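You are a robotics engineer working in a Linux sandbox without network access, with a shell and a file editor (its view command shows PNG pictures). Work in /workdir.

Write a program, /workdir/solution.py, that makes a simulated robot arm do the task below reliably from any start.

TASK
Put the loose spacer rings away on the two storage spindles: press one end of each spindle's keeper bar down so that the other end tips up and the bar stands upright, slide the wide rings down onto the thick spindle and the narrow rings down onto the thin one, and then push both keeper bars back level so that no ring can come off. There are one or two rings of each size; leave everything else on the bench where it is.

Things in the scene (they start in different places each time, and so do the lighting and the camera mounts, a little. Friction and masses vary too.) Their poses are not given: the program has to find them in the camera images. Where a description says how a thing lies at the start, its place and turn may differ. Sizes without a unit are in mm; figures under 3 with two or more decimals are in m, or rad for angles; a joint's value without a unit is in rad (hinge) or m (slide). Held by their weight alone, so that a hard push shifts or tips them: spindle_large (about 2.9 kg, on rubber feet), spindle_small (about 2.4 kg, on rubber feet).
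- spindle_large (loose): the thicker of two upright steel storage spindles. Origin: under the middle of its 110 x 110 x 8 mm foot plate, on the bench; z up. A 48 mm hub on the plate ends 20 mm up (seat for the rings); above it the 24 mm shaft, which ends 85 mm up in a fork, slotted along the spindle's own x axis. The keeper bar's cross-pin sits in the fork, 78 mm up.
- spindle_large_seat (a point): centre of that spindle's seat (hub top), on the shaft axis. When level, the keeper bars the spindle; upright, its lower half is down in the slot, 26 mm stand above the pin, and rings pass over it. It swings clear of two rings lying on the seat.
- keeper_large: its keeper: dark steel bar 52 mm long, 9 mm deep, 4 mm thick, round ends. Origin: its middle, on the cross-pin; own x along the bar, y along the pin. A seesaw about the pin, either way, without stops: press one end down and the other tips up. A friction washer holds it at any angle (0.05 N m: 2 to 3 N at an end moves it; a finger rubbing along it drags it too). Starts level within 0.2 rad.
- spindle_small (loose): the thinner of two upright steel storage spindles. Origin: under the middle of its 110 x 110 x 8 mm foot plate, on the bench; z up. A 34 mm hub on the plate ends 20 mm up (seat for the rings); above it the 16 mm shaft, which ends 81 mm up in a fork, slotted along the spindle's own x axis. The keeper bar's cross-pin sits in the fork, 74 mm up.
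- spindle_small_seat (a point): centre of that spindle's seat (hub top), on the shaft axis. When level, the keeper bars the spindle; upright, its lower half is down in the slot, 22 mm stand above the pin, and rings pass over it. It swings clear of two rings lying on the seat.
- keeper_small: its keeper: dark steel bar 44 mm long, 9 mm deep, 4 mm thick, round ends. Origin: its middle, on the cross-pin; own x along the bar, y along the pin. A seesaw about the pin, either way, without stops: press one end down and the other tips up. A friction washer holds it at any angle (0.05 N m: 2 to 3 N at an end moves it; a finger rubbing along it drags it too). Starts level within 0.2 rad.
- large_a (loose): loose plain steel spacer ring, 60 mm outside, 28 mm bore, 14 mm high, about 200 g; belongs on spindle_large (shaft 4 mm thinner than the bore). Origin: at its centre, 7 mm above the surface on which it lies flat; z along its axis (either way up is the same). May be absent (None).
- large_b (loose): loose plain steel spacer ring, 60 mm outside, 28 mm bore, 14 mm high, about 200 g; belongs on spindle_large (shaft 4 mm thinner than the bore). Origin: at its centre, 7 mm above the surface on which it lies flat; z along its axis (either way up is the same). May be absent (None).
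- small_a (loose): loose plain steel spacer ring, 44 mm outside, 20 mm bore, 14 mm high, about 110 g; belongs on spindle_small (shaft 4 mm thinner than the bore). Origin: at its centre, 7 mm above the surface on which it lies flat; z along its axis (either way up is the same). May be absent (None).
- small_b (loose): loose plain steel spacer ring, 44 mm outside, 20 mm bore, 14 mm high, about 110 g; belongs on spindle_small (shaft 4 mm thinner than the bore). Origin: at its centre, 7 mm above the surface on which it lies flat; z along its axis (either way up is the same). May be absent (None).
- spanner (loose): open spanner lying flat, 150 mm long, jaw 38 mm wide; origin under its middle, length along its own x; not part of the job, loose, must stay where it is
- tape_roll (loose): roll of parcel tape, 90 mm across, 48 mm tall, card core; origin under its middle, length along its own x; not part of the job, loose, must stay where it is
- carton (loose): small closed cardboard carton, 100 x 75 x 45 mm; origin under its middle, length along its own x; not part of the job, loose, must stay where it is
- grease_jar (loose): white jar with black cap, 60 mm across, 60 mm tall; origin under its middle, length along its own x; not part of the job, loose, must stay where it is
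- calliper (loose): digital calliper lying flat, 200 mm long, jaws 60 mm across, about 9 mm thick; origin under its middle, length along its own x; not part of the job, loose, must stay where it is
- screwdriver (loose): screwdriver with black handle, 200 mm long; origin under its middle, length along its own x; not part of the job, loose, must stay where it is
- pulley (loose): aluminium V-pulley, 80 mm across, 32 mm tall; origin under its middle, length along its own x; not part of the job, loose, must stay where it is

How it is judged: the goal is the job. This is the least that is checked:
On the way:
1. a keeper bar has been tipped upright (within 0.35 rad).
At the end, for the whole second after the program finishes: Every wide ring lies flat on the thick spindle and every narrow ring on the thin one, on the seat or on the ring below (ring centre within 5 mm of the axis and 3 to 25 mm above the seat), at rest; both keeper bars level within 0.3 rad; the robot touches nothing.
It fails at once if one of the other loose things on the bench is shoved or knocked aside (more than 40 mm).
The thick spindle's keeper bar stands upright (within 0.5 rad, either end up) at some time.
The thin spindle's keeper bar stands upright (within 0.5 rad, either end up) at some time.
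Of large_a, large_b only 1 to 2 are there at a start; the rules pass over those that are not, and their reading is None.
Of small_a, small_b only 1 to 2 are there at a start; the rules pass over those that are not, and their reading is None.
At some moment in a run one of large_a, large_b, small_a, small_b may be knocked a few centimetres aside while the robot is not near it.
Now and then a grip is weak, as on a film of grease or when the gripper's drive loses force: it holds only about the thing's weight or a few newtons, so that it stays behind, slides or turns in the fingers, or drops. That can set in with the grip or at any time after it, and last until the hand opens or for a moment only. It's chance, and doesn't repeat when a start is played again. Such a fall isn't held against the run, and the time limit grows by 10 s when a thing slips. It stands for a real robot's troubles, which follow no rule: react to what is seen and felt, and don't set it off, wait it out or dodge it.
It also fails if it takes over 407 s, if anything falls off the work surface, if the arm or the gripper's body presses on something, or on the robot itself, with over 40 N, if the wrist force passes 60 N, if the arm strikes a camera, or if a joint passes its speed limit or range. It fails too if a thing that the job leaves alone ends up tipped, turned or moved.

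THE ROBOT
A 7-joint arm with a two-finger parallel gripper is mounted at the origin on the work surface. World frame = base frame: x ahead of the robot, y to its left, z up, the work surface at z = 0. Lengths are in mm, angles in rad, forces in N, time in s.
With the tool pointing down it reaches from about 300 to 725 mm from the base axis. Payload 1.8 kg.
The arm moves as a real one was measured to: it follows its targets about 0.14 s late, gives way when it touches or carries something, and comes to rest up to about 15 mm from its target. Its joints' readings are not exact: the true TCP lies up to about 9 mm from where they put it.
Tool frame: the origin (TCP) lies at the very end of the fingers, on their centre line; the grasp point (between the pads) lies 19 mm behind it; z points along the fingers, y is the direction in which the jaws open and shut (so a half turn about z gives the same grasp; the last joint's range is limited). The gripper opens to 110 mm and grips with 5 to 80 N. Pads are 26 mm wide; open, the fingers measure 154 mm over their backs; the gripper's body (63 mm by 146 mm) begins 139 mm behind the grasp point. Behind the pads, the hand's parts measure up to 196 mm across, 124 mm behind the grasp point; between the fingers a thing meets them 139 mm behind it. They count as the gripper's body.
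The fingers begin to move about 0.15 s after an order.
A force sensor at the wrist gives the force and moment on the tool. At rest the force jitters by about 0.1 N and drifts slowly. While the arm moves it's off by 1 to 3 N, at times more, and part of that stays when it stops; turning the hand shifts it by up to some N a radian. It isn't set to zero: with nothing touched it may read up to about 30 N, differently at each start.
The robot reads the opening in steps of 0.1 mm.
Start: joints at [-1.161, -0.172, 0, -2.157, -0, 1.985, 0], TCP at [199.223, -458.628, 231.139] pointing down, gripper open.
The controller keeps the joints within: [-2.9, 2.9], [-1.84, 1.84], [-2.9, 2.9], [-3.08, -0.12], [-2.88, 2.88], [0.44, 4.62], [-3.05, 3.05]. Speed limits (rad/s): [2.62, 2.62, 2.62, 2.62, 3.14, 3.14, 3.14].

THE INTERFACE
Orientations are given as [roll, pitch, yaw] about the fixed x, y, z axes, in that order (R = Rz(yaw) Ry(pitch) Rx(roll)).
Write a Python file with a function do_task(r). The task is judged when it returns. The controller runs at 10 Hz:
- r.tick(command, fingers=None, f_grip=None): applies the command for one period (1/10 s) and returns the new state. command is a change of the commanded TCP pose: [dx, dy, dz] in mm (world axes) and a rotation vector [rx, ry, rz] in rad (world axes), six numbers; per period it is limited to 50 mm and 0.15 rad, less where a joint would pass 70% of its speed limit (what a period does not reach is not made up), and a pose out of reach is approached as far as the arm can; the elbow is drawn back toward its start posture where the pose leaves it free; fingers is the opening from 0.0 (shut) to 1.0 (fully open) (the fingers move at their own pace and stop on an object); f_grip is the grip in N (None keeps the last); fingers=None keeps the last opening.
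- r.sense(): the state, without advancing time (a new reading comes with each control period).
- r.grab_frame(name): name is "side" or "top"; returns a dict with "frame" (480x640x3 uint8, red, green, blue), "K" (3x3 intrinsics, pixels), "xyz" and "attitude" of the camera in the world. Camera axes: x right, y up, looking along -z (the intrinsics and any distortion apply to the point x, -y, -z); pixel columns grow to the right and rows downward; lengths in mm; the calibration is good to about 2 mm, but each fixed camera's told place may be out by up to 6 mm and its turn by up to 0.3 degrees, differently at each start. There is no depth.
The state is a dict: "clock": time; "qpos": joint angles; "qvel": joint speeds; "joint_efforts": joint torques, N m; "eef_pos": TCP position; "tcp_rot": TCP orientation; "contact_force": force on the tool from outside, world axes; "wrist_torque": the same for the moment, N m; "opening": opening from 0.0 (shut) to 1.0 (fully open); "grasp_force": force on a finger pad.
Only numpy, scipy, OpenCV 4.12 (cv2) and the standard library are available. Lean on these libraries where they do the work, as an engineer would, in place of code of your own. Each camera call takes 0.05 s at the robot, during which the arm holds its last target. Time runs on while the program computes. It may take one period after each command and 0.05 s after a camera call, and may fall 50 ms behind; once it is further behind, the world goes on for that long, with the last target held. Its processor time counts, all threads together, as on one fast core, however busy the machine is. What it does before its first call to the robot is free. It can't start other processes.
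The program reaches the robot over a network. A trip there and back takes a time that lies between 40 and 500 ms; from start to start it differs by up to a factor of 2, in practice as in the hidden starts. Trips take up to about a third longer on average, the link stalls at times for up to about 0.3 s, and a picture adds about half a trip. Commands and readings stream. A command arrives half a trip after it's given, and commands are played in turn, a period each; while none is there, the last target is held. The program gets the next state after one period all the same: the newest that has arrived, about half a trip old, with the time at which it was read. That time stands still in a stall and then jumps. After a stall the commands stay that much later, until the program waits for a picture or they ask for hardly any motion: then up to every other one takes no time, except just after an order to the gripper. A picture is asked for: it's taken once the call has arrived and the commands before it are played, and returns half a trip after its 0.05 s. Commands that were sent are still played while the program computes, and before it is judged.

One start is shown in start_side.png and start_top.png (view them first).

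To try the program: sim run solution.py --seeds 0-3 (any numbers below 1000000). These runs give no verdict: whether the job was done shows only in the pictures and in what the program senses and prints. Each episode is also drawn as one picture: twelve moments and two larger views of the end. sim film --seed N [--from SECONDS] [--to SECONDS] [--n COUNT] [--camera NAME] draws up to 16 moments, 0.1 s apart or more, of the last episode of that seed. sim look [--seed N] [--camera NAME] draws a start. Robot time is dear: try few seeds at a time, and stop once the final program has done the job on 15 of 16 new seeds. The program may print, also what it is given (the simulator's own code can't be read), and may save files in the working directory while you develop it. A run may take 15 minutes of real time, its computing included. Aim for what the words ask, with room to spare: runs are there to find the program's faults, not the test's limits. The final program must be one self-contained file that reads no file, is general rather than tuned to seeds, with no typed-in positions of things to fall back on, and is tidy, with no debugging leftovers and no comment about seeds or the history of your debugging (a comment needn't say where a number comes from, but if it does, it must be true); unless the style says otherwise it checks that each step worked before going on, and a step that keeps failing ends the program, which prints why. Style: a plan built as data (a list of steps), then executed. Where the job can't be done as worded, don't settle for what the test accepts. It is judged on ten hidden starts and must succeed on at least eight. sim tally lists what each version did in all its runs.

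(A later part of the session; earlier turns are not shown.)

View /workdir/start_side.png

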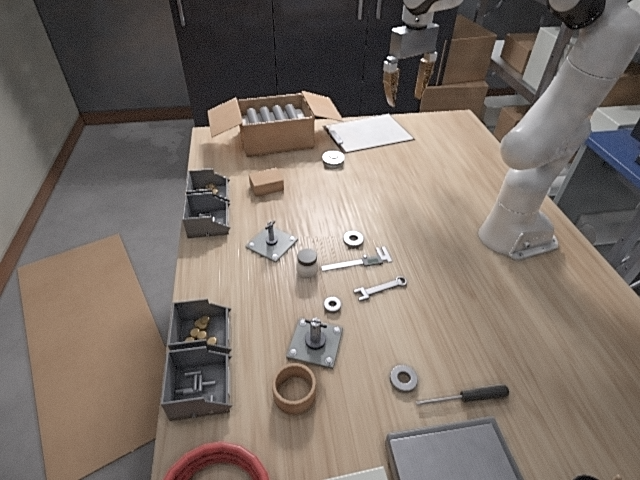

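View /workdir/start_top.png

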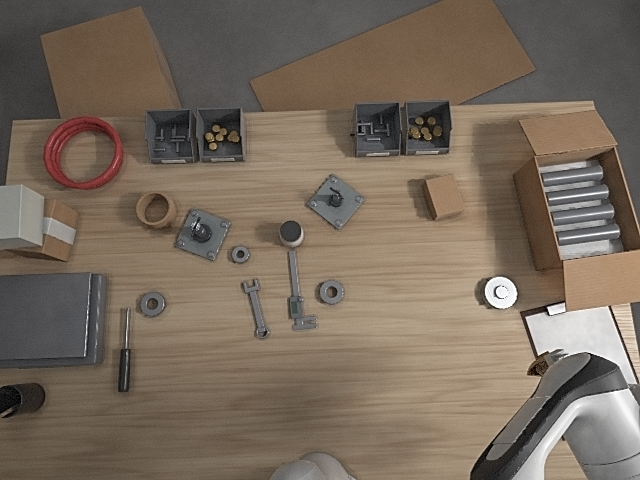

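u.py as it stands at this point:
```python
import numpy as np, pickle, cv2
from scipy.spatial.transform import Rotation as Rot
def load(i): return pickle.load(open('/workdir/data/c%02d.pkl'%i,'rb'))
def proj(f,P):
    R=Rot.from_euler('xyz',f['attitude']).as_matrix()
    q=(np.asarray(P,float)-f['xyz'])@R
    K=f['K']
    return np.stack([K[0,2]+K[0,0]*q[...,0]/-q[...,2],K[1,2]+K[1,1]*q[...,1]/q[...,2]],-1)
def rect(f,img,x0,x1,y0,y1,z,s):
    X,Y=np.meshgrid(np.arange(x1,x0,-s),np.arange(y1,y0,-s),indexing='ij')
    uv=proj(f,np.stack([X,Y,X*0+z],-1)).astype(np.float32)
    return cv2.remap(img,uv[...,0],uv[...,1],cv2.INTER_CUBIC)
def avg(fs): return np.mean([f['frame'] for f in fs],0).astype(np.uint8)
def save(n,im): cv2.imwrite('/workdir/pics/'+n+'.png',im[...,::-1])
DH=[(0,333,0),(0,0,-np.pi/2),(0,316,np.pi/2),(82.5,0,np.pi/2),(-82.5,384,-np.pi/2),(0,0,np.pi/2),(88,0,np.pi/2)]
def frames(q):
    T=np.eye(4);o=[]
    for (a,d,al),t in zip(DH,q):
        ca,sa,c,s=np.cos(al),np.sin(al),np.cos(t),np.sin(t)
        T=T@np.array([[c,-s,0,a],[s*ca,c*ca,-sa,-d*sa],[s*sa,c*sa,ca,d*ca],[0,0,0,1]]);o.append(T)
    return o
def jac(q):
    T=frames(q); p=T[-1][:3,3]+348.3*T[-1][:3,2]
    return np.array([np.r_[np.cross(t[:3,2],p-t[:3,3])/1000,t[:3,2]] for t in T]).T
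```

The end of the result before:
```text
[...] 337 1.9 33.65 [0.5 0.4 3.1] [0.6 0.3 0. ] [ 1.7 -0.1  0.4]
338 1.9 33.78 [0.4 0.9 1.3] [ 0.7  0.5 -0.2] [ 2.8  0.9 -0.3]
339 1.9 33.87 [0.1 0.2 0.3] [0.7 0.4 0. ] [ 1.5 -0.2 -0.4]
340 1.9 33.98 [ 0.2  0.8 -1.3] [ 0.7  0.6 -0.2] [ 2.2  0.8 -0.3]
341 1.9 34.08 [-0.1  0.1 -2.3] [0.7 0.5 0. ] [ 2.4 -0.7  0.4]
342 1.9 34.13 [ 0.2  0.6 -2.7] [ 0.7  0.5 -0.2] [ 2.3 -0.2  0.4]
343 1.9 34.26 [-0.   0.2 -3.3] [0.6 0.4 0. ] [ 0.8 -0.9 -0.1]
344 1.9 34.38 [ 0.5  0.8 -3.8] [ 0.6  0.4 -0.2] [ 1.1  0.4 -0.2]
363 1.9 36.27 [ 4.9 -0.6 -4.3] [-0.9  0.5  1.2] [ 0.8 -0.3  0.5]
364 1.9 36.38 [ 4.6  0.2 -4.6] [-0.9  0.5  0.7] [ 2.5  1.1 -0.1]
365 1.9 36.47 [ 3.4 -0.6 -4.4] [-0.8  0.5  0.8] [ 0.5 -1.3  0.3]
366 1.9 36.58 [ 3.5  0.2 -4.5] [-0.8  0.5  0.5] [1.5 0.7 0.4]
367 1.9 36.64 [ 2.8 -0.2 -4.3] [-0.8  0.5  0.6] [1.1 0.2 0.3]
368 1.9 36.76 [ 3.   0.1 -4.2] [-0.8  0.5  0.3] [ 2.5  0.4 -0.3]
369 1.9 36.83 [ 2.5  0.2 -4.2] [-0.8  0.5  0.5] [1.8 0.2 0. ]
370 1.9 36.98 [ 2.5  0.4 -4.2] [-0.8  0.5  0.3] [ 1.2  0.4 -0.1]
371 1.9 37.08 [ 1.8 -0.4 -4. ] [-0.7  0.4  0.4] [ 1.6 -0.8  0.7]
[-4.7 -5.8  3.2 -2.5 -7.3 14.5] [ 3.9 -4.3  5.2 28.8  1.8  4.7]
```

```bash
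cd /workdir; cat > p1.py <<'E'
from u import *
ims=[]
for i in (0,1,5,6,8,11):
    d=load(i); row=[]
    for c in ('top','side'):
        f=d[c][0]; im=rect(f,f['frame'],250,800,-500,500,14,1.5).astype(np.float32)
        m=(im[...,0]-im[...,2])/(im.sum(2)+10); w=np.median(m)
        print(i,c,w,np.percentile(m,[1,3,10,90]))
        row.append(np.clip((w-m)/w*170+40,0,255))
    row.append(rect(f,f['frame'],250,800,-500,500,14,1.5).mean(2))
    ims.append(np.hstack(row))
cv2.imwrite('pics/m.png',np.vstack(ims))
E
python3 p1.py
```

View /workdir/pics/m.png

```text
0 top 0.10547667 [-0.01507538 -0.00851064  0.07964602  0.12318841]
0 side 0.07775769 [-0.00770713 -0.00133869  0.0443608   0.09803922]
1 top 0.10628019 [-0.01968504 -0.01156069  0.07854985  0.12373737]
1 side 0.07557118 [-0.02459016 -0.01455301  0.04742268  0.09039548]
5 top 0.10373444 [-0.0207119  -0.01382488  0.07490306  0.12068965]
5 side 0.07295374 [-0.01675978 -0.00833333  0.03790088  0.09541424]
6 top 0.10666667 [-0.00588235  0.00203932  0.08147732  0.12341772]
6 side 0.08571429 [-0.01594533 -0.0049063   0.05524862  0.10411622]
8 top 0.10231023 [-0.01459854 -0.01030928  0.075       0.12044818]
8 side 0.07414449 [-0.00177974  0.00252525  0.04166667  0.09217877]
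11 top 0.10054348 [-0.00952381 -0.00273224  0.08133971  0.11494253]
11 side 0.0681431 [0.         0.00552486 0.03576538 0.08146639]
[ WARN:0@1.192] global loadsave.cpp:1063 imwrite_ Unsupported depth image for selected encoder is fallbacked to CV_8U.
```

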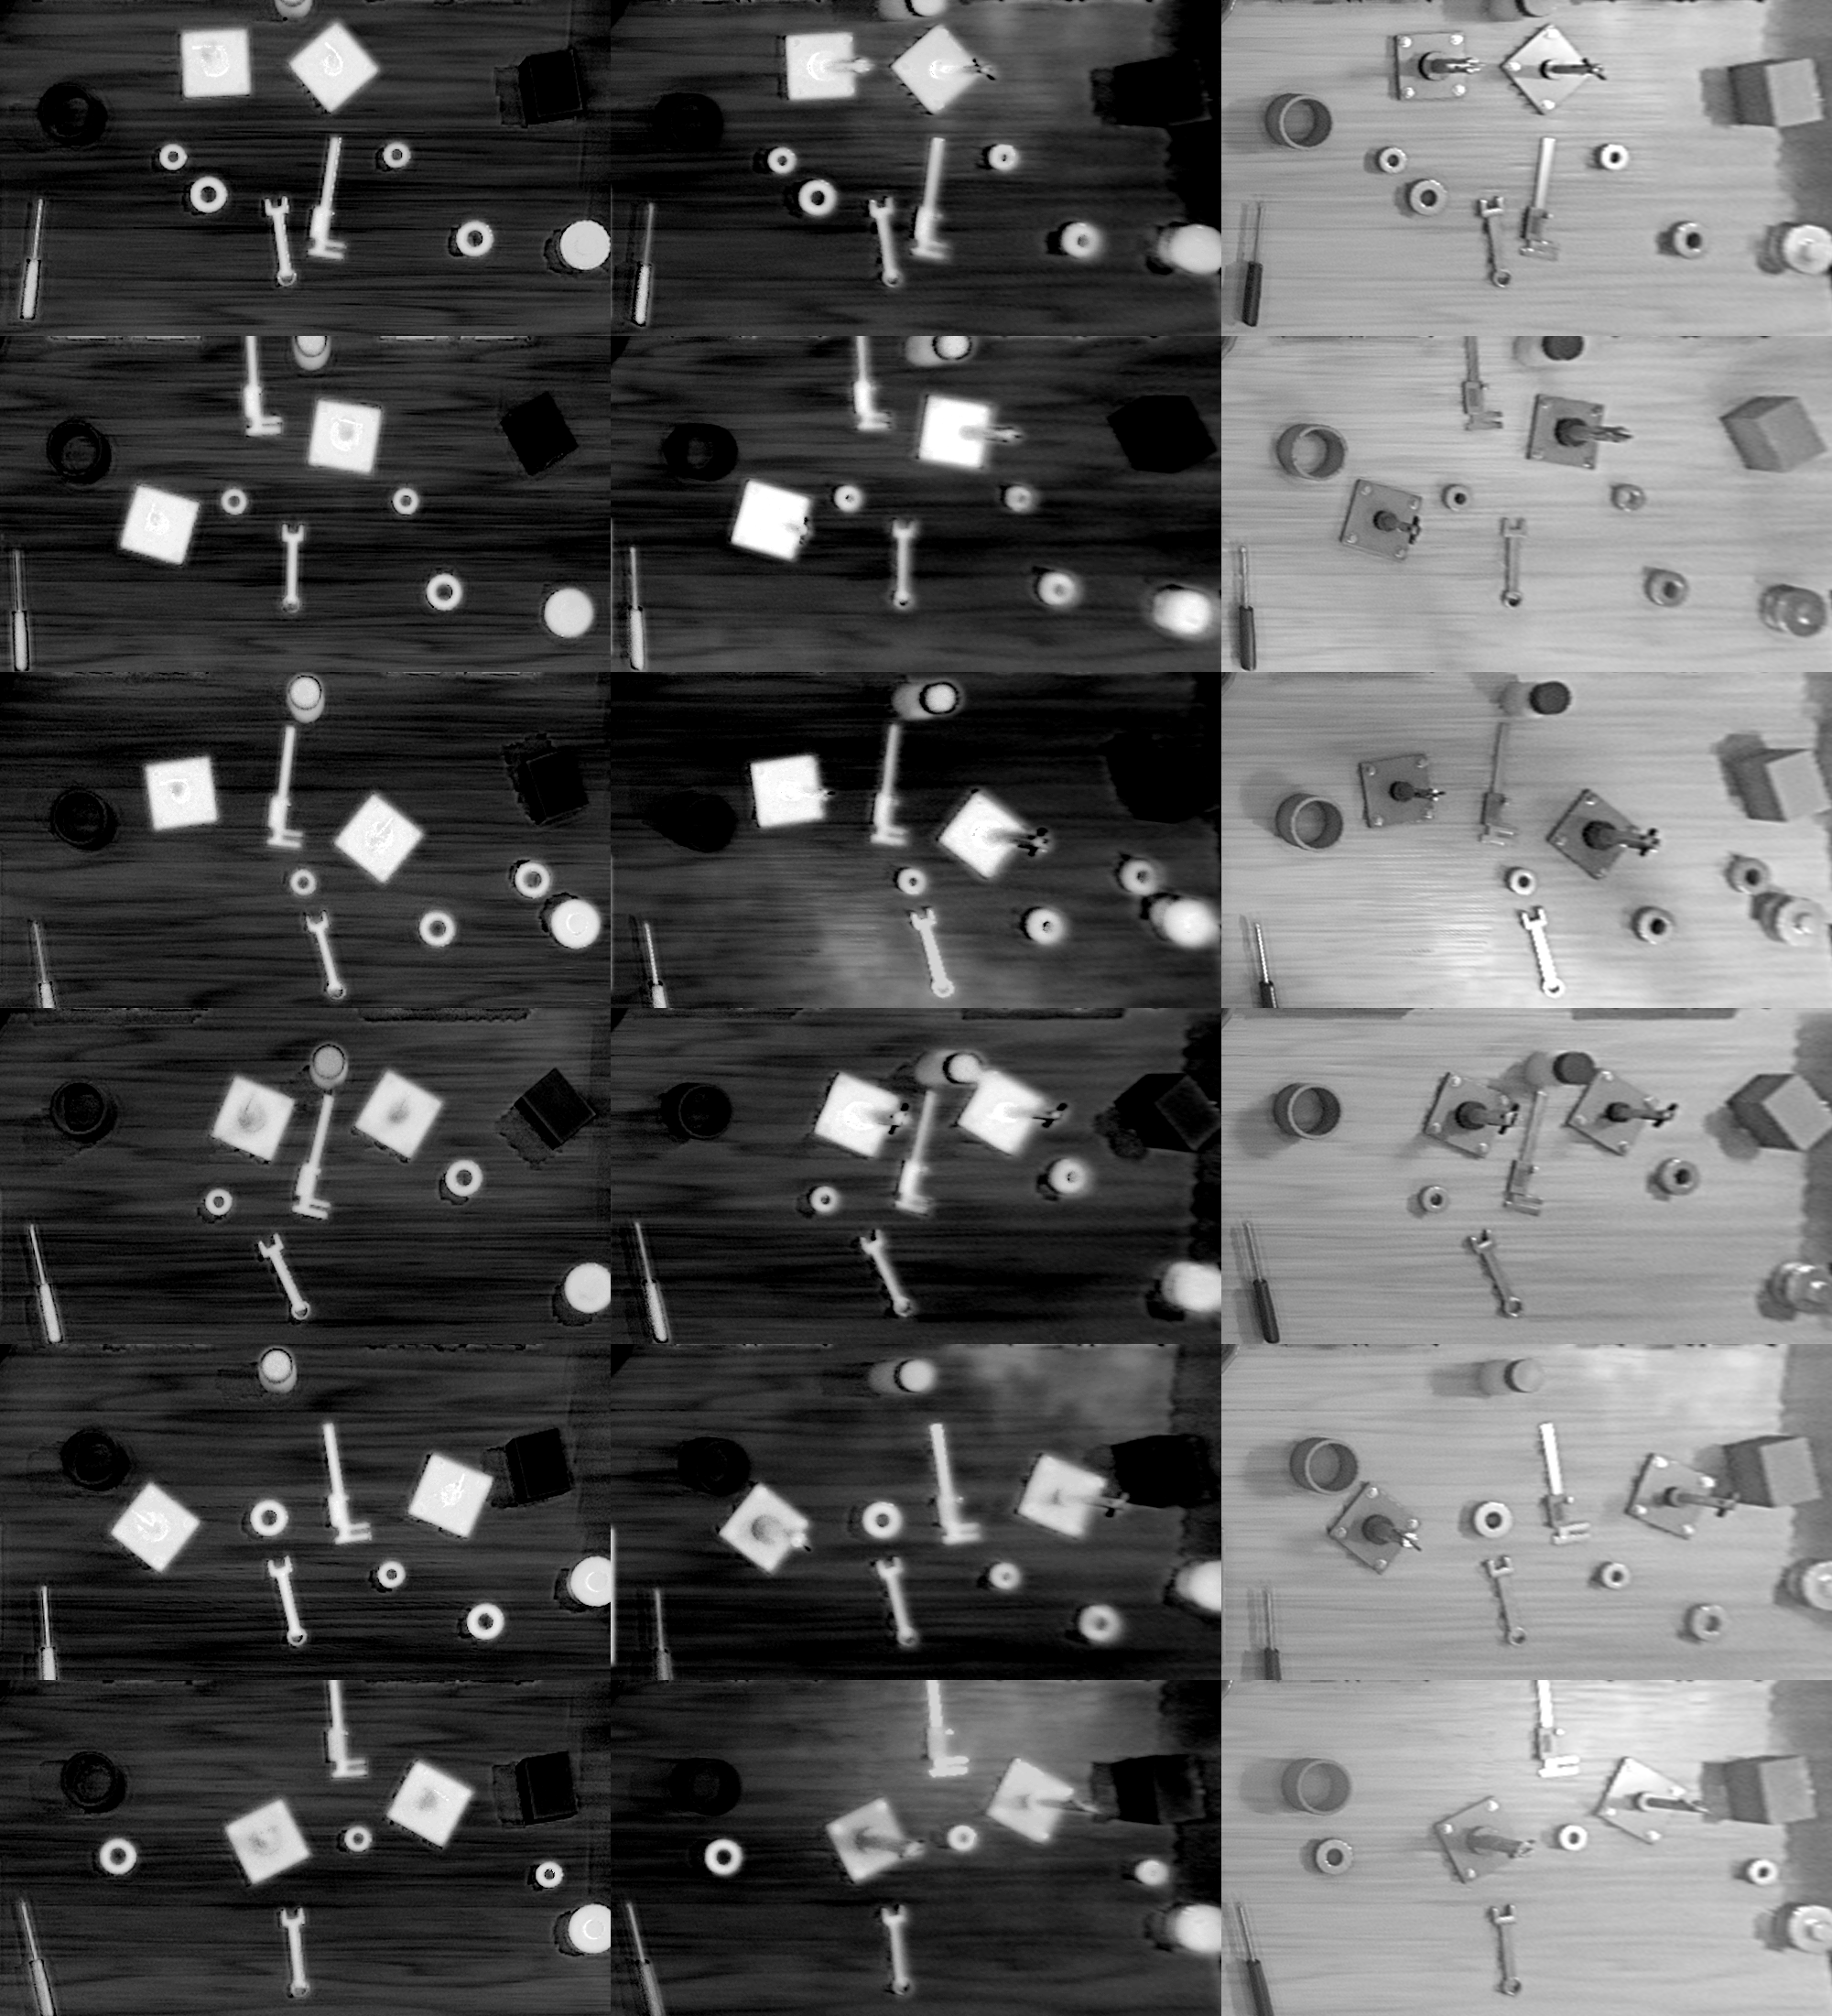

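```bash
cd /workdir; cat > solution.py <<'E'
"""Put the spacer rings away on their spindles and bar them with the keepers.

The top camera finds things to within about a centimetre; the last millimetres
come from touch, by closing the jaws on them. Units are mm, rad and N.
"""
from dataclasses import dataclass

import cv2
import numpy as np
from scipy import ndimage, optimize
from scipy.spatial.transform import Rotation


@dataclass(frozen=True)
class Size:
    """Dimensions of a spindle, its keeper bar and its rings."""
    name: str
    shaft: float
    fork: float
    pin: float
    bar: float
    ring: float
    bore: float


SIZES = (Size("wide", 24, 85, 78, 52, 60, 28), Size("narrow", 16, 81, 74, 44, 44, 20))
PLATE, PLATE_TOP, SEAT, RING_HEIGHT, BAR_DEPTH = 110, 8, 20, 14, 9
MAX_OPENING, PAD_WIDTH = 110, 26
REACH = (280, 750)
TRAVEL_Z = 130          # fingertip height that takes a ring over an upright keeper
TIP_GAP = 2             # fingertips above the underside of a held ring
TRIES = 5


class StepFailed(Exception):
    """A step's check came out wrong; the step may be tried again."""


def direction(angle):
    return np.array([np.cos(angle), np.sin(angle)])


def azimuth(xy):
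    return np.arctan2(xy[1], xy[0])


# ---------------------------------------------------------------- seeing

class BenchView:
    """The top camera's picture, mapped onto a level plane just above the bench."""
    CELL = 1.5
    XS, YS = np.arange(0, 820, CELL), np.arange(-720, 720, CELL)
    GRID = np.stack(np.meshgrid(XS, YS, indexing="ij"), -1)
    RADIUS = np.linalg.norm(GRID, axis=-1)
    IN_REACH = (RADIUS > REACH[0]) & (RADIUS < REACH[1])
    HEIGHT = 9

    def __init__(self, shot):
        self.shot = shot
        rgb = self.on_plane(self.HEIGHT)
        warmth = (rgb[..., 0] - rgb[..., 2]) / (rgb.sum(-1) + 10)
        wood = np.median(warmth[self.IN_REACH & (warmth > 0.04)])
        self.tint = 1 - warmth / wood           # 0 on wood, 1 on steel, negative on card
        self.steel = np.clip(self.tint, 0, 1)

    def on_plane(self, z):
        turn = Rotation.from_euler("xyz", self.shot["attitude"]).as_matrix()
        to_pixels = self.shot["K"] @ np.diag([1, -1, -1]) @ turn.T
        corner = np.array([self.XS[0], self.YS[0], z]) - self.shot["xyz"]
        cells = np.column_stack([[0, self.CELL, 0], [self.CELL, 0, 0], corner])
        return cv2.warpPerspective(self.shot["frame"].astype(np.float32), to_pixels @ cells,
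                                   (len(self.YS), len(self.XS)),
                                   flags=cv2.INTER_LINEAR | cv2.WARP_INVERSE_MAP)

    def sample(self, image, points):
        cells = (np.asarray(points) - self.GRID[0, 0]) / self.CELL
        return ndimage.map_coordinates(image, np.moveaxis(cells, -1, 0), order=1, mode="nearest")

    def patch(self, reach):
        """x and y of the cells of a filter kernel."""
        n = int(reach / self.CELL) + 1
        return np.mgrid[-n:n + 1, -n:n + 1] * self.CELL

    @staticmethod
    def mean_over(image, mask):
        return cv2.filter2D(image, -1, (mask / mask.sum()).astype(np.float32))

    def peaks(self, score, least, apart):
        """Places where the score peaks above `least`, best first."""
        score = np.where(self.IN_REACH, score, -1)
        found = []
        while score.max() > least:
            cell = np.unravel_index(score.argmax(), score.shape)
            found.append((self.GRID[cell], float(score[cell])))
            score[np.linalg.norm(self.GRID - self.GRID[cell], axis=-1) < apart] = -1
        return found

    def plates(self):
        """Centre and turn (up to quarter turns) of the two square foot plates."""
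        distance = np.hypot(*self.patch(95))
        score = (self.mean_over(self.steel, distance < PLATE / 2)
                 - self.mean_over(self.steel, (distance > 0.72 * PLATE) & (distance < 95)))
        along = np.linspace(-48, 48, 25)

        def outline(half):
            side = half + 1j * along
            return np.concatenate([side * 1j ** k for k in range(4)])

        inside = np.concatenate([outline(PLATE / 2 - d) for d in (1, 3, 5)])
        outside = np.concatenate([outline(PLATE / 2 + d) for d in (1, 3, 5)])

        def misfit(pose):
            def mean(points):
                placed = points * np.exp(1j * pose[2] / 50) + complex(*pose[:2])
                return self.sample(self.steel, np.column_stack([placed.real, placed.imag])).mean()
            return mean(outside) - mean(inside)

        fits = []
        for xy, _ in self.peaks(score, 0.4, 90)[:6]:
            start = min((np.r_[xy, 50 * a] for a in np.arange(0, np.pi / 2, 0.1)), key=misfit)
            simplex = start + np.vstack([np.zeros(3), 3 * np.eye(3)])
            fits.append(optimize.minimize(misfit, start, method="Nelder-Mead", options={
                "initial_simplex": simplex, "xatol": 0.1, "fatol": 1e-3}))
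        fits.sort(key=lambda fit: fit.fun)
        return [(fit.x[:2], fit.x[2] / 50) for fit in fits[:2] if fit.fun < -0.4]

    def ring_score(self, size):
        outer, inner = size.ring / 2, size.bore / 2
        x, y = self.patch(outer + 9)
        distance = np.hypot(x, y)
        face = (distance > inner + 2) & (distance < outer - 2)
        quarters = [self.mean_over(self.steel, face & (x * sx > 0) & (y * sy > 0))
                    for sx in (1, -1) for sy in (1, -1)]
        bore = self.mean_over(self.steel, distance < inner - 4)
        around = self.mean_over(self.steel, (distance > outer + 3) & (distance < outer + 9))
        return np.min(quarters, 0) - 0.6 * bore - around

    def rings(self, size):
        """Centres of the rings of one size that lie on bare bench."""
        return [xy for xy, _ in self.peaks(self.ring_score(size), 0.3, size.ring * 0.8)]

    def clearance(self, xy, size):
        """Map of the distance to anything but bare bench and the ring at xy."""
        tint = cv2.GaussianBlur(self.tint, (0, 0), 1.5)
        taken = (tint > 0.5) | (tint < -0.45)
        taken &= np.linalg.norm(self.GRID - xy, axis=-1) > size.ring / 2 + 6
        return cv2.distanceTransform((~taken).astype(np.uint8), cv2.DIST_L2, 5) * self.CELL


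# ---------------------------------------------------------------- moving

class Arm:
    """Fingers-down motion to about a millimetre, on a soft arm behind a slow link.

    A small alternating offset on the target (dither) keeps the joints from sticking,
    so that the arm acts as a spring of about 1 N/mm; a trim takes out its sag.
    """
    LINKS = ((0, .333, 0), (0, 0, -1), (0, .316, 1), (.0825, 0, 1),     # a, d, quarter turns
             (-.0825, .384, -1), (0, 0, 1), (.088, 0, 1))
    TOOL = 0.3483
    TOOL_STIFFNESS = np.diag([400] * 3 + [15] * 3)
    JOINT_STIFFNESS = np.diag([40, 30, 50, 25, 35, 25, 10])
    FRICTION = np.array([1.3, 1.2, 0.9, 1.3, 0.75, 0.35, 0.38])
    DITHER = 1.8

    def __init__(self, robot):
        self.robot = robot
        self.state = robot.sense()
        self.goal = np.r_[self.state["eef_pos"], self.state["tcp_rot"][2]]      # x, y, z, yaw
        self.home = self.goal.copy()
        self.sent_pos = self.goal[:3].copy()
        self.sent_rot = Rotation.from_euler("xyz", self.state["tcp_rot"])
        self.trim = np.zeros(3)
        self.goals, self.trims = [self.goal.copy()] * 30, [self.trim.copy()] * 30
        self.states = [self.state] * 30
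        self.lag = 8                # periods from an order to the reading that shows it
        self.fresh = True
        self.fingers, self.grip = 1.0, 20
        self.held = None            # width of what is being carried

    def mean(self, key, count=2):
        return np.mean([state[key] for state in self.states[-count:]], 0)

    @property
    def pos(self):
        return self.mean("eef_pos")

    @property
    def opening(self):
        return self.state["opening"] * MAX_OPENING

    @property
    def jaw_axis(self):
        return direction(self.goal[3] - np.pi / 2)

    def jacobian(self):
        frame, frames = np.eye(4), []
        for (a, d, quarters), q in zip(self.LINKS, self.state["qpos"]):
            ca, sa, c, s = 1 - abs(quarters), quarters, np.cos(q), np.sin(q)
            frame = frame @ [[c, -s, 0, a], [s * ca, c * ca, -sa, -d * sa],
                             [s * sa, c * sa, ca, d * ca], [0, 0, 0, 1]]
            frames.append(frame[:3])
        axes, origins = np.array(frames)[:, :, 2], np.array(frames)[:, :, 3]
        return np.hstack([np.cross(axes, origins[-1] + self.TOOL * axes[-1] - origins), axes]).T

    def dither(self):
        """Target offset that loads every joint a little past its friction, to and fro."""
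        jac = self.jacobian()
        torques = jac.T @ self.TOOL_STIFFNESS + self.JOINT_STIFFNESS @ np.linalg.pinv(jac)
        offset = np.linalg.lstsq(torques / self.FRICTION[:, None], np.ones(7), rcond=None)[0]
        return offset * self.DITHER * (-1) ** len(self.states)

    def tick(self, trim="", dither=True):
        """One period towards the goal. `trim` names the axes on which the arm is free."""
        offset = self.dither() if dither else np.zeros(6)
        pos = self.goal[:3] + self.trim + 1000 * offset[:3]
        rot = Rotation.from_rotvec(offset[3:]) * Rotation.from_euler("xyz", [np.pi, 0, self.goal[3]])
        command = np.r_[pos - self.sent_pos, (rot * self.sent_rot.inv()).as_rotvec()]
        state = self.robot.tick(command, self.fingers, self.grip)
        self.fresh = state["clock"] > self.state["clock"]
        self.sent_pos, self.sent_rot, self.state = pos, rot, state
        self.states.append(state)
        self.goals.append(self.goal.copy())
        self.trims.append(self.trim.copy())
        if trim and self.fresh:
            moved = np.ptp(self.goals[-self.lag - 3:], axis=0)
            steady = [max(moved[:2]) < 6 and moved[3] < 0.1] * 2 + [moved[2] < 6]
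            free = np.array([axis in trim for axis in "xyz"]) & steady
            needed = self.trims[-self.lag] + self.goals[-self.lag][:3] - self.pos
            self.trim += 0.35 * free * (needed - self.trim)
        if self.held and self.opening < self.held - 4:
            self.held = None
            raise StepFailed("the ring slipped out of the fingers")

    def wait(self, periods, trim=""):
        for _ in range(periods):
            self.tick(trim)

    def settle(self, tolerance=1.0, trim="xyz"):
        """Wait until the fingertips stay at the goal."""
        axes = [axis in trim for axis in "xyz"]
        good = 0
        for period in range(50):
            self.tick(trim)
            near = np.linalg.norm((self.pos - self.goal[:3])[axes]) < tolerance
            good = good + self.fresh if near else 0
            if good >= 3 and period >= self.lag - 2:
                return
        if np.linalg.norm((self.pos - self.goal[:3])[axes]) > tolerance + 3:
            raise StepFailed("the arm did not reach its goal")

    def move(self, xy=None, z=None, yaw=None, speed=300, trim=""):
        """Move the goal smoothly, on an arc about the base."""
        def polar(pose):
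            return np.array([np.hypot(*pose[:2]), azimuth(pose), pose[2], pose[3]])

        end = self.goal.copy()
        for part, value in ((slice(0, 2), xy), (2, z), (3, yaw)):
            if value is not None:
                end[part] = value
        start = polar(self.goal)
        change = polar(end) - start
        length = np.linalg.norm(change[:3] * [1, start[0] + change[0] / 2, 1])
        turn = max(abs(change[1]), abs(change[3]), abs(change[3] - change[1]) / 1.4)
        periods = int(max(10 * length / speed, turn / 0.085, 0.5 * np.sqrt(length))) + 1
        for share in 0.5 - 0.5 * np.cos(np.pi * np.arange(1, periods + 1) / periods):
            radius, angle, height, heading = start + share * change
            self.goal = np.r_[radius * direction(angle), height, heading]
            self.tick(trim, dither=length < 60 and turn < 0.3)
        if length > 200:
            seen = np.array([state["eef_pos"] for state in self.states[-periods // 2:]])
            goals = np.array(self.goals)[:, :3]
            self.lag = 1 + min(range(2, 15), key=lambda lag: np.abs(
                seen - goals[-len(seen) - lag:-lag]).sum())

    def yaw_for(self, xy, jaw_angle, period=np.pi):
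        """The yaw that puts the jaws along jaw_angle with little turning and room to spare."""
        wrist = np.clip(self.goal[3] - azimuth(self.goal), -0.6, 0.6)
        wanted = azimuth(xy) + wrist
        return wanted + (jaw_angle + np.pi / 2 - wanted + period / 2) % period - period / 2

    def travel(self, xy, yaw):
        if self.goal[2] < TRAVEL_Z - 5:
            self.move(z=TRAVEL_Z)
            self.wait(2)
        self.move(xy, TRAVEL_Z, yaw, speed=320)

    def jaws(self, width, grip=20):
        self.fingers, self.grip = float(np.clip(width / MAX_OPENING, 0, 1)), grip

    def close_on(self, grip):
        """Close the jaws, letting them centre the hand on the thing. Returns its width."""
        self.jaws(0, grip)
        for period in range(60):
            self.tick()
            if period >= self.lag:
                off = (self.pos - self.goal[:3])[:2] @ self.jaw_axis
                self.goal[:2] += 0.6 * off * self.jaw_axis
                widths = [state["opening"] * MAX_OPENING for state in self.states[-5:]]
                shut = self.state["grasp_force"] > 1 or self.opening < 2
                waited = self.state["clock"] - self.states[-5]["clock"] > 0.3
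                if shut and waited and np.ptp(widths) < 0.35:
                    break
        return self.opening

    def release(self, width):
        self.held = None
        self.jaws(width)
        for _ in range(25):
            self.tick()
            if self.opening > width - 2:
                return
        raise StepFailed("the jaws did not open")

    def lower(self, floor, speed=15, force=4, trim_above=-np.inf):
        """Go down until something resists (returns that height) or to `floor` (None)."""
        zero = self.mean("contact_force", 4)[2]
        overtime = 0
        while overtime < self.lag + 3:
            if self.fresh:
                self.goal[2] = max(floor, self.goal[2] - speed / 10)
                overtime += self.goal[2] == floor
            push = self.mean("contact_force")[2] - zero
            self.tick("xy" if self.pos[2] > trim_above and push < force / 2 else "")
            sinking = self.states[-3]["eef_pos"][2] - self.state["eef_pos"][2]
            if push > force and (sinking < 0.6 or push > 3 * force):
                self.goal[2] = self.state["eef_pos"][2] - 2
                return self.state["eef_pos"][2]
        return None


# ---------------------------------------------------------------- the job

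@dataclass
class Spindle:
    seen: np.ndarray            # centre of the plate as the camera has it
    angle: float                # of a side of the plate; once gauged, of the keeper bar
    xy: np.ndarray = None       # axis as the arm's own readings have it
    base: float = 0.0           # height of the bench there, in the same readings
    size: Size = None
    rings: int = 0


class Job:
    def __init__(self, robot):
        self.robot, self.arm = robot, Arm(robot)
        self.spindles = []
        self.counts = {}
        self.offsets = []           # (place, arm's reading minus camera's) where both are known

    def look(self):
        """Swing the arm out of the camera's way and take a picture."""
        arm = self.arm
        if np.linalg.norm(arm.goal[:2] - arm.home[:2]) > 1:
            arm.travel(arm.home[:2], arm.home[3])
            for _ in range(2):
                arm.tick(dither=False)
        return BenchView(self.robot.grab_frame("top"))

    def to_arm(self, seen):
        """Where the arm will meet a place that the camera saw: x, y and bench height."""
        if not self.offsets:
            return np.r_[seen, 0]
        weights = [1 / (np.sum((place - seen) ** 2) + 60 ** 2) for place, _ in self.offsets]
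        return np.r_[seen, 0] + np.average([o for _, o in self.offsets], axis=0, weights=weights)

    def survey(self):
        view = self.look()
        self.spindles = [Spindle(*plate) for plate in view.plates()]
        self.spindles.sort(key=lambda spindle: azimuth(spindle.seen))
        self.counts = {size: len(view.rings(size)) for size in SIZES}
        if len(self.spindles) != 2 or not all(1 <= n <= 2 for n in self.counts.values()):
            raise StepFailed(f"saw {len(self.spindles)} spindles and "
                             f"{list(self.counts.values())} wide and narrow rings")

    # ---- spindles and keepers

    def caliper(self, spindle, angle, z, gap, grip=5):
        """Close the jaws across the spindle: gives a width and corrects its place."""
        arm = self.arm
        arm.jaws(gap)
        arm.move(spindle.xy, spindle.base + z, arm.yaw_for(spindle.xy, angle))
        arm.settle(2.5)
        width = arm.close_on(grip)
        if width > 4:
            spindle.xy = spindle.xy + ((arm.pos[:2] - spindle.xy) @ arm.jaw_axis) * arm.jaw_axis
        print(f"DBG caliper w={width:.1f} xy={spindle.xy.round(1)}")
        arm.release(gap)
        return width

    def gauge(self, spindle):
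        """Find the axis, the size and the bar's direction from the widths along the plate's sides."""
        arm = self.arm
        if spindle.xy is None:
            place = self.to_arm(spindle.seen)
            spindle.xy, spindle.base = place[:2], place[2]
        yaw = arm.yaw_for(spindle.xy, spindle.angle, np.pi / 2)
        angles = [yaw + np.pi / 2, yaw]
        arm.jaws(96)
        arm.travel(spindle.xy, yaw)
        arm.settle(6)
        widths = [0, 0]
        for turn in range(4):
            widths[turn % 2] = self.caliper(spindle, angles[turn % 2], 62, 96)
            for size in SIZES:
                if abs(min(widths) - size.shaft) < 2 and abs(max(widths) - size.bar) < 2.5:
                    spindle.size, spindle.angle = size, angles[np.argmax(widths)]
                    return
        raise StepFailed(f"widths {np.round(widths, 1)} fit neither spindle")

    def press_both_ends(self, spindle):
        """Come down on the bar either side of the fork. Returns the height at which it stops."""
        arm, size = self.arm, spindle.size
        arm.jaws(size.shaft + 9)
        arm.move(spindle.xy, trim="z")
        arm.settle(1.2, "xy")
        return arm.lower(spindle.base + size.pin - 8, speed=10, force=5)

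    def find_height(self, spindle):
        """Level the bar, which also tells how high the arm reads here."""
        arm, size = self.arm, spindle.size
        arm.jaws(size.bar + 30)
        arm.move(spindle.xy, spindle.base + size.fork + 15, arm.yaw_for(spindle.xy, spindle.angle))
        arm.settle(4)
        stop = self.press_both_ends(spindle)
        print("DBG stop", stop)
        if stop is None:
            raise StepFailed("the fingers missed the keeper bar")
        spindle.base = stop - size.pin - BAR_DEPTH / 2
        self.offsets.append((spindle.seen, np.r_[spindle.xy - spindle.seen, spindle.base]))
        arm.move(z=stop + 6)

    def raise_keeper(self, spindle):
        """Press one end down into the slot, then pinch the other end upright."""
        arm, size = self.arm, spindle.size
        axis, radius = direction(spindle.angle), size.shaft / 2
        near, far = radius + 4, size.bar / 2 + 8
        arm.jaws(near + far)
        arm.move(spindle.xy + axis * (near - far) / 2, spindle.base + size.fork + 4)
        arm.settle(1.2)
        stop = arm.lower(spindle.base + size.pin - 9, speed=20, force=9, trim_above=np.inf)
        print("DBG press", stop)
        if stop is not None:
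            raise StepFailed("the keeper bar did not give way")
        arm.move(arm.goal[:2] - 4 * axis, spindle.base + size.pin - size.bar / 2, speed=20)
        arm.wait(4)
        self.caliper(spindle, spindle.angle, size.pin - size.bar / 2, size.bar - 4, grip=8)
        width = self.caliper(spindle, spindle.angle, size.fork + 3, size.bar - 4, grip=15)
        if abs(width - BAR_DEPTH) > 1.5:
            raise StepFailed(f"the keeper bar is not upright (jaws at {width:.1f} mm)")

    def level_keeper(self, spindle):
        """Push the upright bar over, press it level and check its span."""
        arm, size = self.arm, spindle.size
        axis = direction(spindle.angle)
        arm.jaws(0)
        arm.travel(spindle.xy - 20 * axis, arm.yaw_for(spindle.xy, spindle.angle))
        arm.settle(4)
        arm.move(z=spindle.base + size.fork + 4)
        arm.settle(1.5)
        arm.move(spindle.xy + axis * (size.shaft / 2 + 2), speed=25, trim="z")
        arm.wait(arm.lag)
        arm.move(z=spindle.base + size.fork + 12)
        stop = self.press_both_ends(spindle)
        print("DBG level", stop and stop - spindle.base)
        arm.move(z=spindle.base + size.fork + 6)
        arm.wait(3)
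        arm.release(size.bar + 20)
        span = self.caliper(spindle, spindle.angle, size.pin - 10, size.bar + 20)
        if span < size.bar - 1:
            raise StepFailed(f"the keeper bar is not level (span {span:.1f} mm)")

    # ---- rings

    def set_jaws_round(self, xy, bench, size):
        """Feel down to the bench with the open jaws either side of a ring."""
        arm = self.arm
        arm.move(xy, bench + RING_HEIGHT + 12)
        arm.settle(1.5)
        stop = arm.lower(bench - 12, speed=18)
        print("DBG bench", stop, bench)
        if stop is None or stop > bench + 8:
            raise StepFailed("the fingers did not come down to the bench beside the ring")
        arm.goal[2] = stop + TIP_GAP
        arm.wait(3)
        return stop

    def grasp(self, size, grip):
        width = self.arm.close_on(grip)
        print(f"DBG grasp {width:.1f} {self.arm.pos.round(1)} goal {self.arm.goal.round(1)}")
        if abs(width - size.ring) > 2:
            raise StepFailed(f"the jaws closed to {width:.1f} mm, not on a {size.name} ring")
        self.arm.held = size.ring

    def pick(self, view, seen, size):
        """Take a ring, centred by two grasps a quarter turn apart."""
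        arm, radius = self.arm, size.ring / 2
        room = view.clearance(seen, size)
        footprint = np.array([(side * (radius + out), across) for side in (1, -1)
                              for out in (5, 11, 17) for across in np.linspace(-1, 1, 5) * PAD_WIDTH / 2])
        place = self.to_arm(seen)

        def merit(angle):
            points = seen + footprint @ [direction(angle), direction(angle + np.pi / 2)]
            gaps = np.minimum(view.sample(room, points), 18)
            return gaps.min() + 0.3 * gaps.mean() - abs(arm.yaw_for(seen, angle) - azimuth(seen))

        angle = max(np.arange(0, np.pi, np.pi / 24), key=merit)
        arm.jaws(size.ring + 18)
        arm.travel(place[:2], arm.yaw_for(seen, angle))
        bench = self.set_jaws_round(place[:2], place[2], size)
        self.grasp(size, 25)
        needed = radius + 30
        if view.sample(room, [seen])[0] < needed:
            free = view.GRID[(room > needed + 6) & (view.RADIUS > 350) & (view.RADIUS < 650)]
            shift = free[np.linalg.norm(free - seen, axis=1).argmin()] - seen
            print("DBG shift", shift)
            arm.move(z=bench + 25)
            arm.move(arm.goal[:2] + shift, speed=150)
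            arm.settle(3)
            bench = arm.lower(bench - 12, speed=20) - TIP_GAP
            arm.goal[2] = bench + TIP_GAP
            arm.wait(arm.lag)
        centre = arm.pos[:2]
        arm.release(size.ring + 20)
        twist = arm.goal[3] - azimuth(centre)
        arm.move(centre, bench + TIP_GAP + 2, arm.goal[3] - np.copysign(np.pi / 2, twist))
        arm.goal[2] = bench + TIP_GAP
        arm.settle(1.0)
        across = direction(arm.goal[3])
        self.grasp(size, 50)
        print("DBG off-centre", ((centre - arm.pos[:2]) @ across).round(2), "z", arm.pos[2] - bench, "cam err", (arm.pos[:2]-place[:2]).round(1))

    def thread(self, spindle):
        """Slide the held ring down the spindle and let go of it."""
        arm, size = self.arm, spindle.size
        arm.travel(spindle.xy, azimuth(spindle.xy) + arm.goal[3] - azimuth(arm.goal))
        arm.settle(3)
        zero = spindle.base + TIP_GAP
        arm.move(z=zero + size.pin + size.bar / 2 + 8, trim="xy")
        arm.settle(1.0, "xy")
        stop = arm.lower(zero + SEAT - 8, speed=18, trim_above=zero + size.fork)
        print("DBG thread", stop and stop - zero, arm.pos[:2] - spindle.xy)
        if stop is None or stop - zero > SEAT + RING_HEIGHT * spindle.rings + 6:
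            raise StepFailed("the ring did not go down the spindle")
        arm.wait(3)
        arm.release(size.ring + 14)
        spindle.rings += 1

    def store_ring(self, size):
        spindle = next(spindle for spindle in self.spindles if spindle.size == size)
        view = self.look()
        rings = view.rings(size)
        if not rings:
            raise StepFailed(f"no loose {size.name} ring is in sight")
        self.pick(view, rings[0], size)
        self.thread(spindle)

    def withdraw(self):
        self.arm.move(z=TRAVEL_Z + 20)
        self.arm.settle(8)

    def plan(self):
        steps = []
        for number, spindle in enumerate(self.spindles, 1):
            steps += [(f"gauge spindle {number}", self.gauge, spindle),
                      (f"find the height of spindle {number}", self.find_height, spindle),
                      (f"raise keeper {number}", self.raise_keeper, spindle)]
        for size in SIZES:
            steps += [(f"store a {size.name} ring", self.store_ring, size)] * self.counts[size]
        for number, spindle in enumerate(self.spindles, 1):
            steps.append((f"level keeper {number}", self.level_keeper, spindle))
        return steps + [("withdraw", self.withdraw)]

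    def execute(self, steps):
        for name, action, *arguments in steps:
            try:
                action(*arguments)
            except StepFailed as reason:
                print(f"{name}: {reason}")
                return False
            print(f"{self.arm.state['clock']:5.1f} s  {name}: done  lag {self.arm.lag}")
        return True


def do_task(r):
    job = Job(r)
    if job.execute([("survey the bench", job.survey)]):
        job.execute(job.plan())
E
cat > dev.py <<'E'
import pickle, os, traceback, numpy as np, sys, types, time
M=types.ModuleType('sol'); sys.modules['sol']=M
exec(compile(open('/workdir/solution.py').read(),'solution.py','exec'),M.__dict__)
def do_task(r):
    L=[];F=[];A=[]
    init=M.Arm.__init__
    def i2(self,rb): init(self,rb); A.append(self)
    M.Arm.__init__=i2
    class W:
        def sense(s): return r.sense()
        def tick(s,c,g=None,f=None):
            st=r.tick(c,g,f); a=A[0]
            fr=sys._getframe(1); n=[]
            while fr and len(n)<5: n.append(fr.f_code.co_name); fr=fr.f_back
            L.append(dict(st,goal=a.goal.copy(),trim=a.trim.copy(),g=g,fn='<'.join(n[1:4]))); return st
        def grab_frame(s,n):
            f=r.grab_frame(n); F.append((len(L),n,f)); return f
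    try: M.do_task(W())
    except Exception: traceback.print_exc(file=sys.stdout)
    finally:
        M.Arm.__init__=init
        os.makedirs('/workdir/logs',exist_ok=True)
        n='/workdir/logs/%d.pkl'%int(F[0][2]['xyz'][0]*1000); pickle.dump((L,F),open(n,'wb')); print(n)
E
cat > show.py <<'E'
import sys,pickle,numpy as np
np.set_printoptions(precision=1,suppress=True,linewidth=200,floatmode='fixed')
L,F=pickle.load(open('logs/%s.pkl'%sys.argv[1],'rb'))
a,b,k=float(sys.argv[2]),float(sys.argv[3]),int(sys.argv[4])
f0=None
for i,s in enumerate(L):
    if a<=s['clock']<=b and i%k==0:
        f=(s['contact_force']+L[i-1]['contact_force'])/2
        if f0 is None:f0=f
        p=(s['eef_pos']+L[i-1]['eef_pos'])/2
        print('%.1f'%s['clock'],s['goal'][:3],p-s['goal'][:3],'t',s['trim'],'F',f-f0,'%.1f %.0f'%(s['opening']*110,s['grasp_force']),s['fn'][:28])
E
python3 -c "
from u import *
import solution as S,time
for i in range(12):
  t=time.time();v=S.BenchView(load(i)['top'][0]);p=v.plates();t1=time.time()
  print(i,[(a.round(0),round(b,2)) for a,b in p],[[round(s,2) for _,s in v.peaks(v.ring_score(z),0.0,z.ring*.8)[:4]] for z in S.SIZES],round(t1-t,2),round(time.time()-t1,2))
"
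```

```text
0 [(array([699., 148.]), np.float64(0.05)), (array([693., -46.]), np.float64(0.72))] [[0.87, 0.77, 0.12, 0.09], [0.75, 0.65, 0.12, 0.09]] 0.43 2.46
1 [(array([493., 240.]), np.float64(1.28)), (array([637., -65.]), np.float64(1.41))] [[0.78, 0.08, 0.07, 0.01], [0.62, 0.57, 0.13, 0.01]] 0.36 2.53
2 [(array([ 647., -117.]), np.float64(0.25)), (array([673.,  60.]), np.float64(0.51))] [[0.84, 0.83, 0.15, 0.0], [0.74, 0.14, 0.12, 0.01]] 0.28 2.6
3 [(array([612., 132.]), np.float64(0.25)), (array([706., -79.]), np.float64(0.55))] [[0.75, 0.1, 0.02, 0.01], [0.63, 0.15, 0.02, 0.02]] 0.35 2.77
4 [(array([627., 223.]), np.float64(0.29)), (array([ 556., -234.]), np.float64(0.17))] [[0.66, 0.19, 0.01, 0.01], [0.72, 0.14, 0.02, 0.01]] 0.41 2.58
5 [(array([603., 204.]), np.float64(0.14)), (array([ 529., -121.]), np.float64(0.89))] [[0.62, 0.56, 0.07, 0.01], [0.48, 0.11, 0.04, 0.01]] 0.4 2.82
6 [(array([622.,  86.]), np.float64(1.17)), (array([ 628., -154.]), np.float64(1.04))] [[0.64, 0.1, 0.01, 0.01], [0.57, 0.03, 0.02, 0.01]] 0.28 2.8
7 [(array([643., 216.]), np.float64(1.01)), (array([ 642., -233.]), np.float64(0.7))] [[0.81, 0.7, 0.12, 0.04], [0.61, 0.49, 0.1, 0.06]] 0.39 2.62
8 [(array([ 553., -239.]), np.float64(1.17)), (array([501., 247.]), np.float64(0.9))] [[0.78, 0.62, 0.11, 0.01], [0.65, 0.11, 0.03, 0.02]] 0.45 2.48
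9 [(array([ 662., -127.]), np.float64(0.87)), (array([702.,  56.]), np.float64(1.31))] [[0.78, 0.7, 0.14, 0.02], [0.7, 0.16, 0.13, 0.01]] 0.44 3.43
10 [(array([ 652., -207.]), np.float64(0.4)), (array([590., 228.]), np.float64(0.6))] [[0.69, 0.63, 0.17, 0.07], [0.74, 0.52, 0.09, 0.09]] 0.53 2.97
11 [(array([ 600., -205.]), np.float64(1.06)), (array([537.,  63.]), np.float64(0.47))] [[0.83, 0.14, 0.08, 0.01], [0.8, 0.65, 0.17, 0.01]] 0.29 2.57
```

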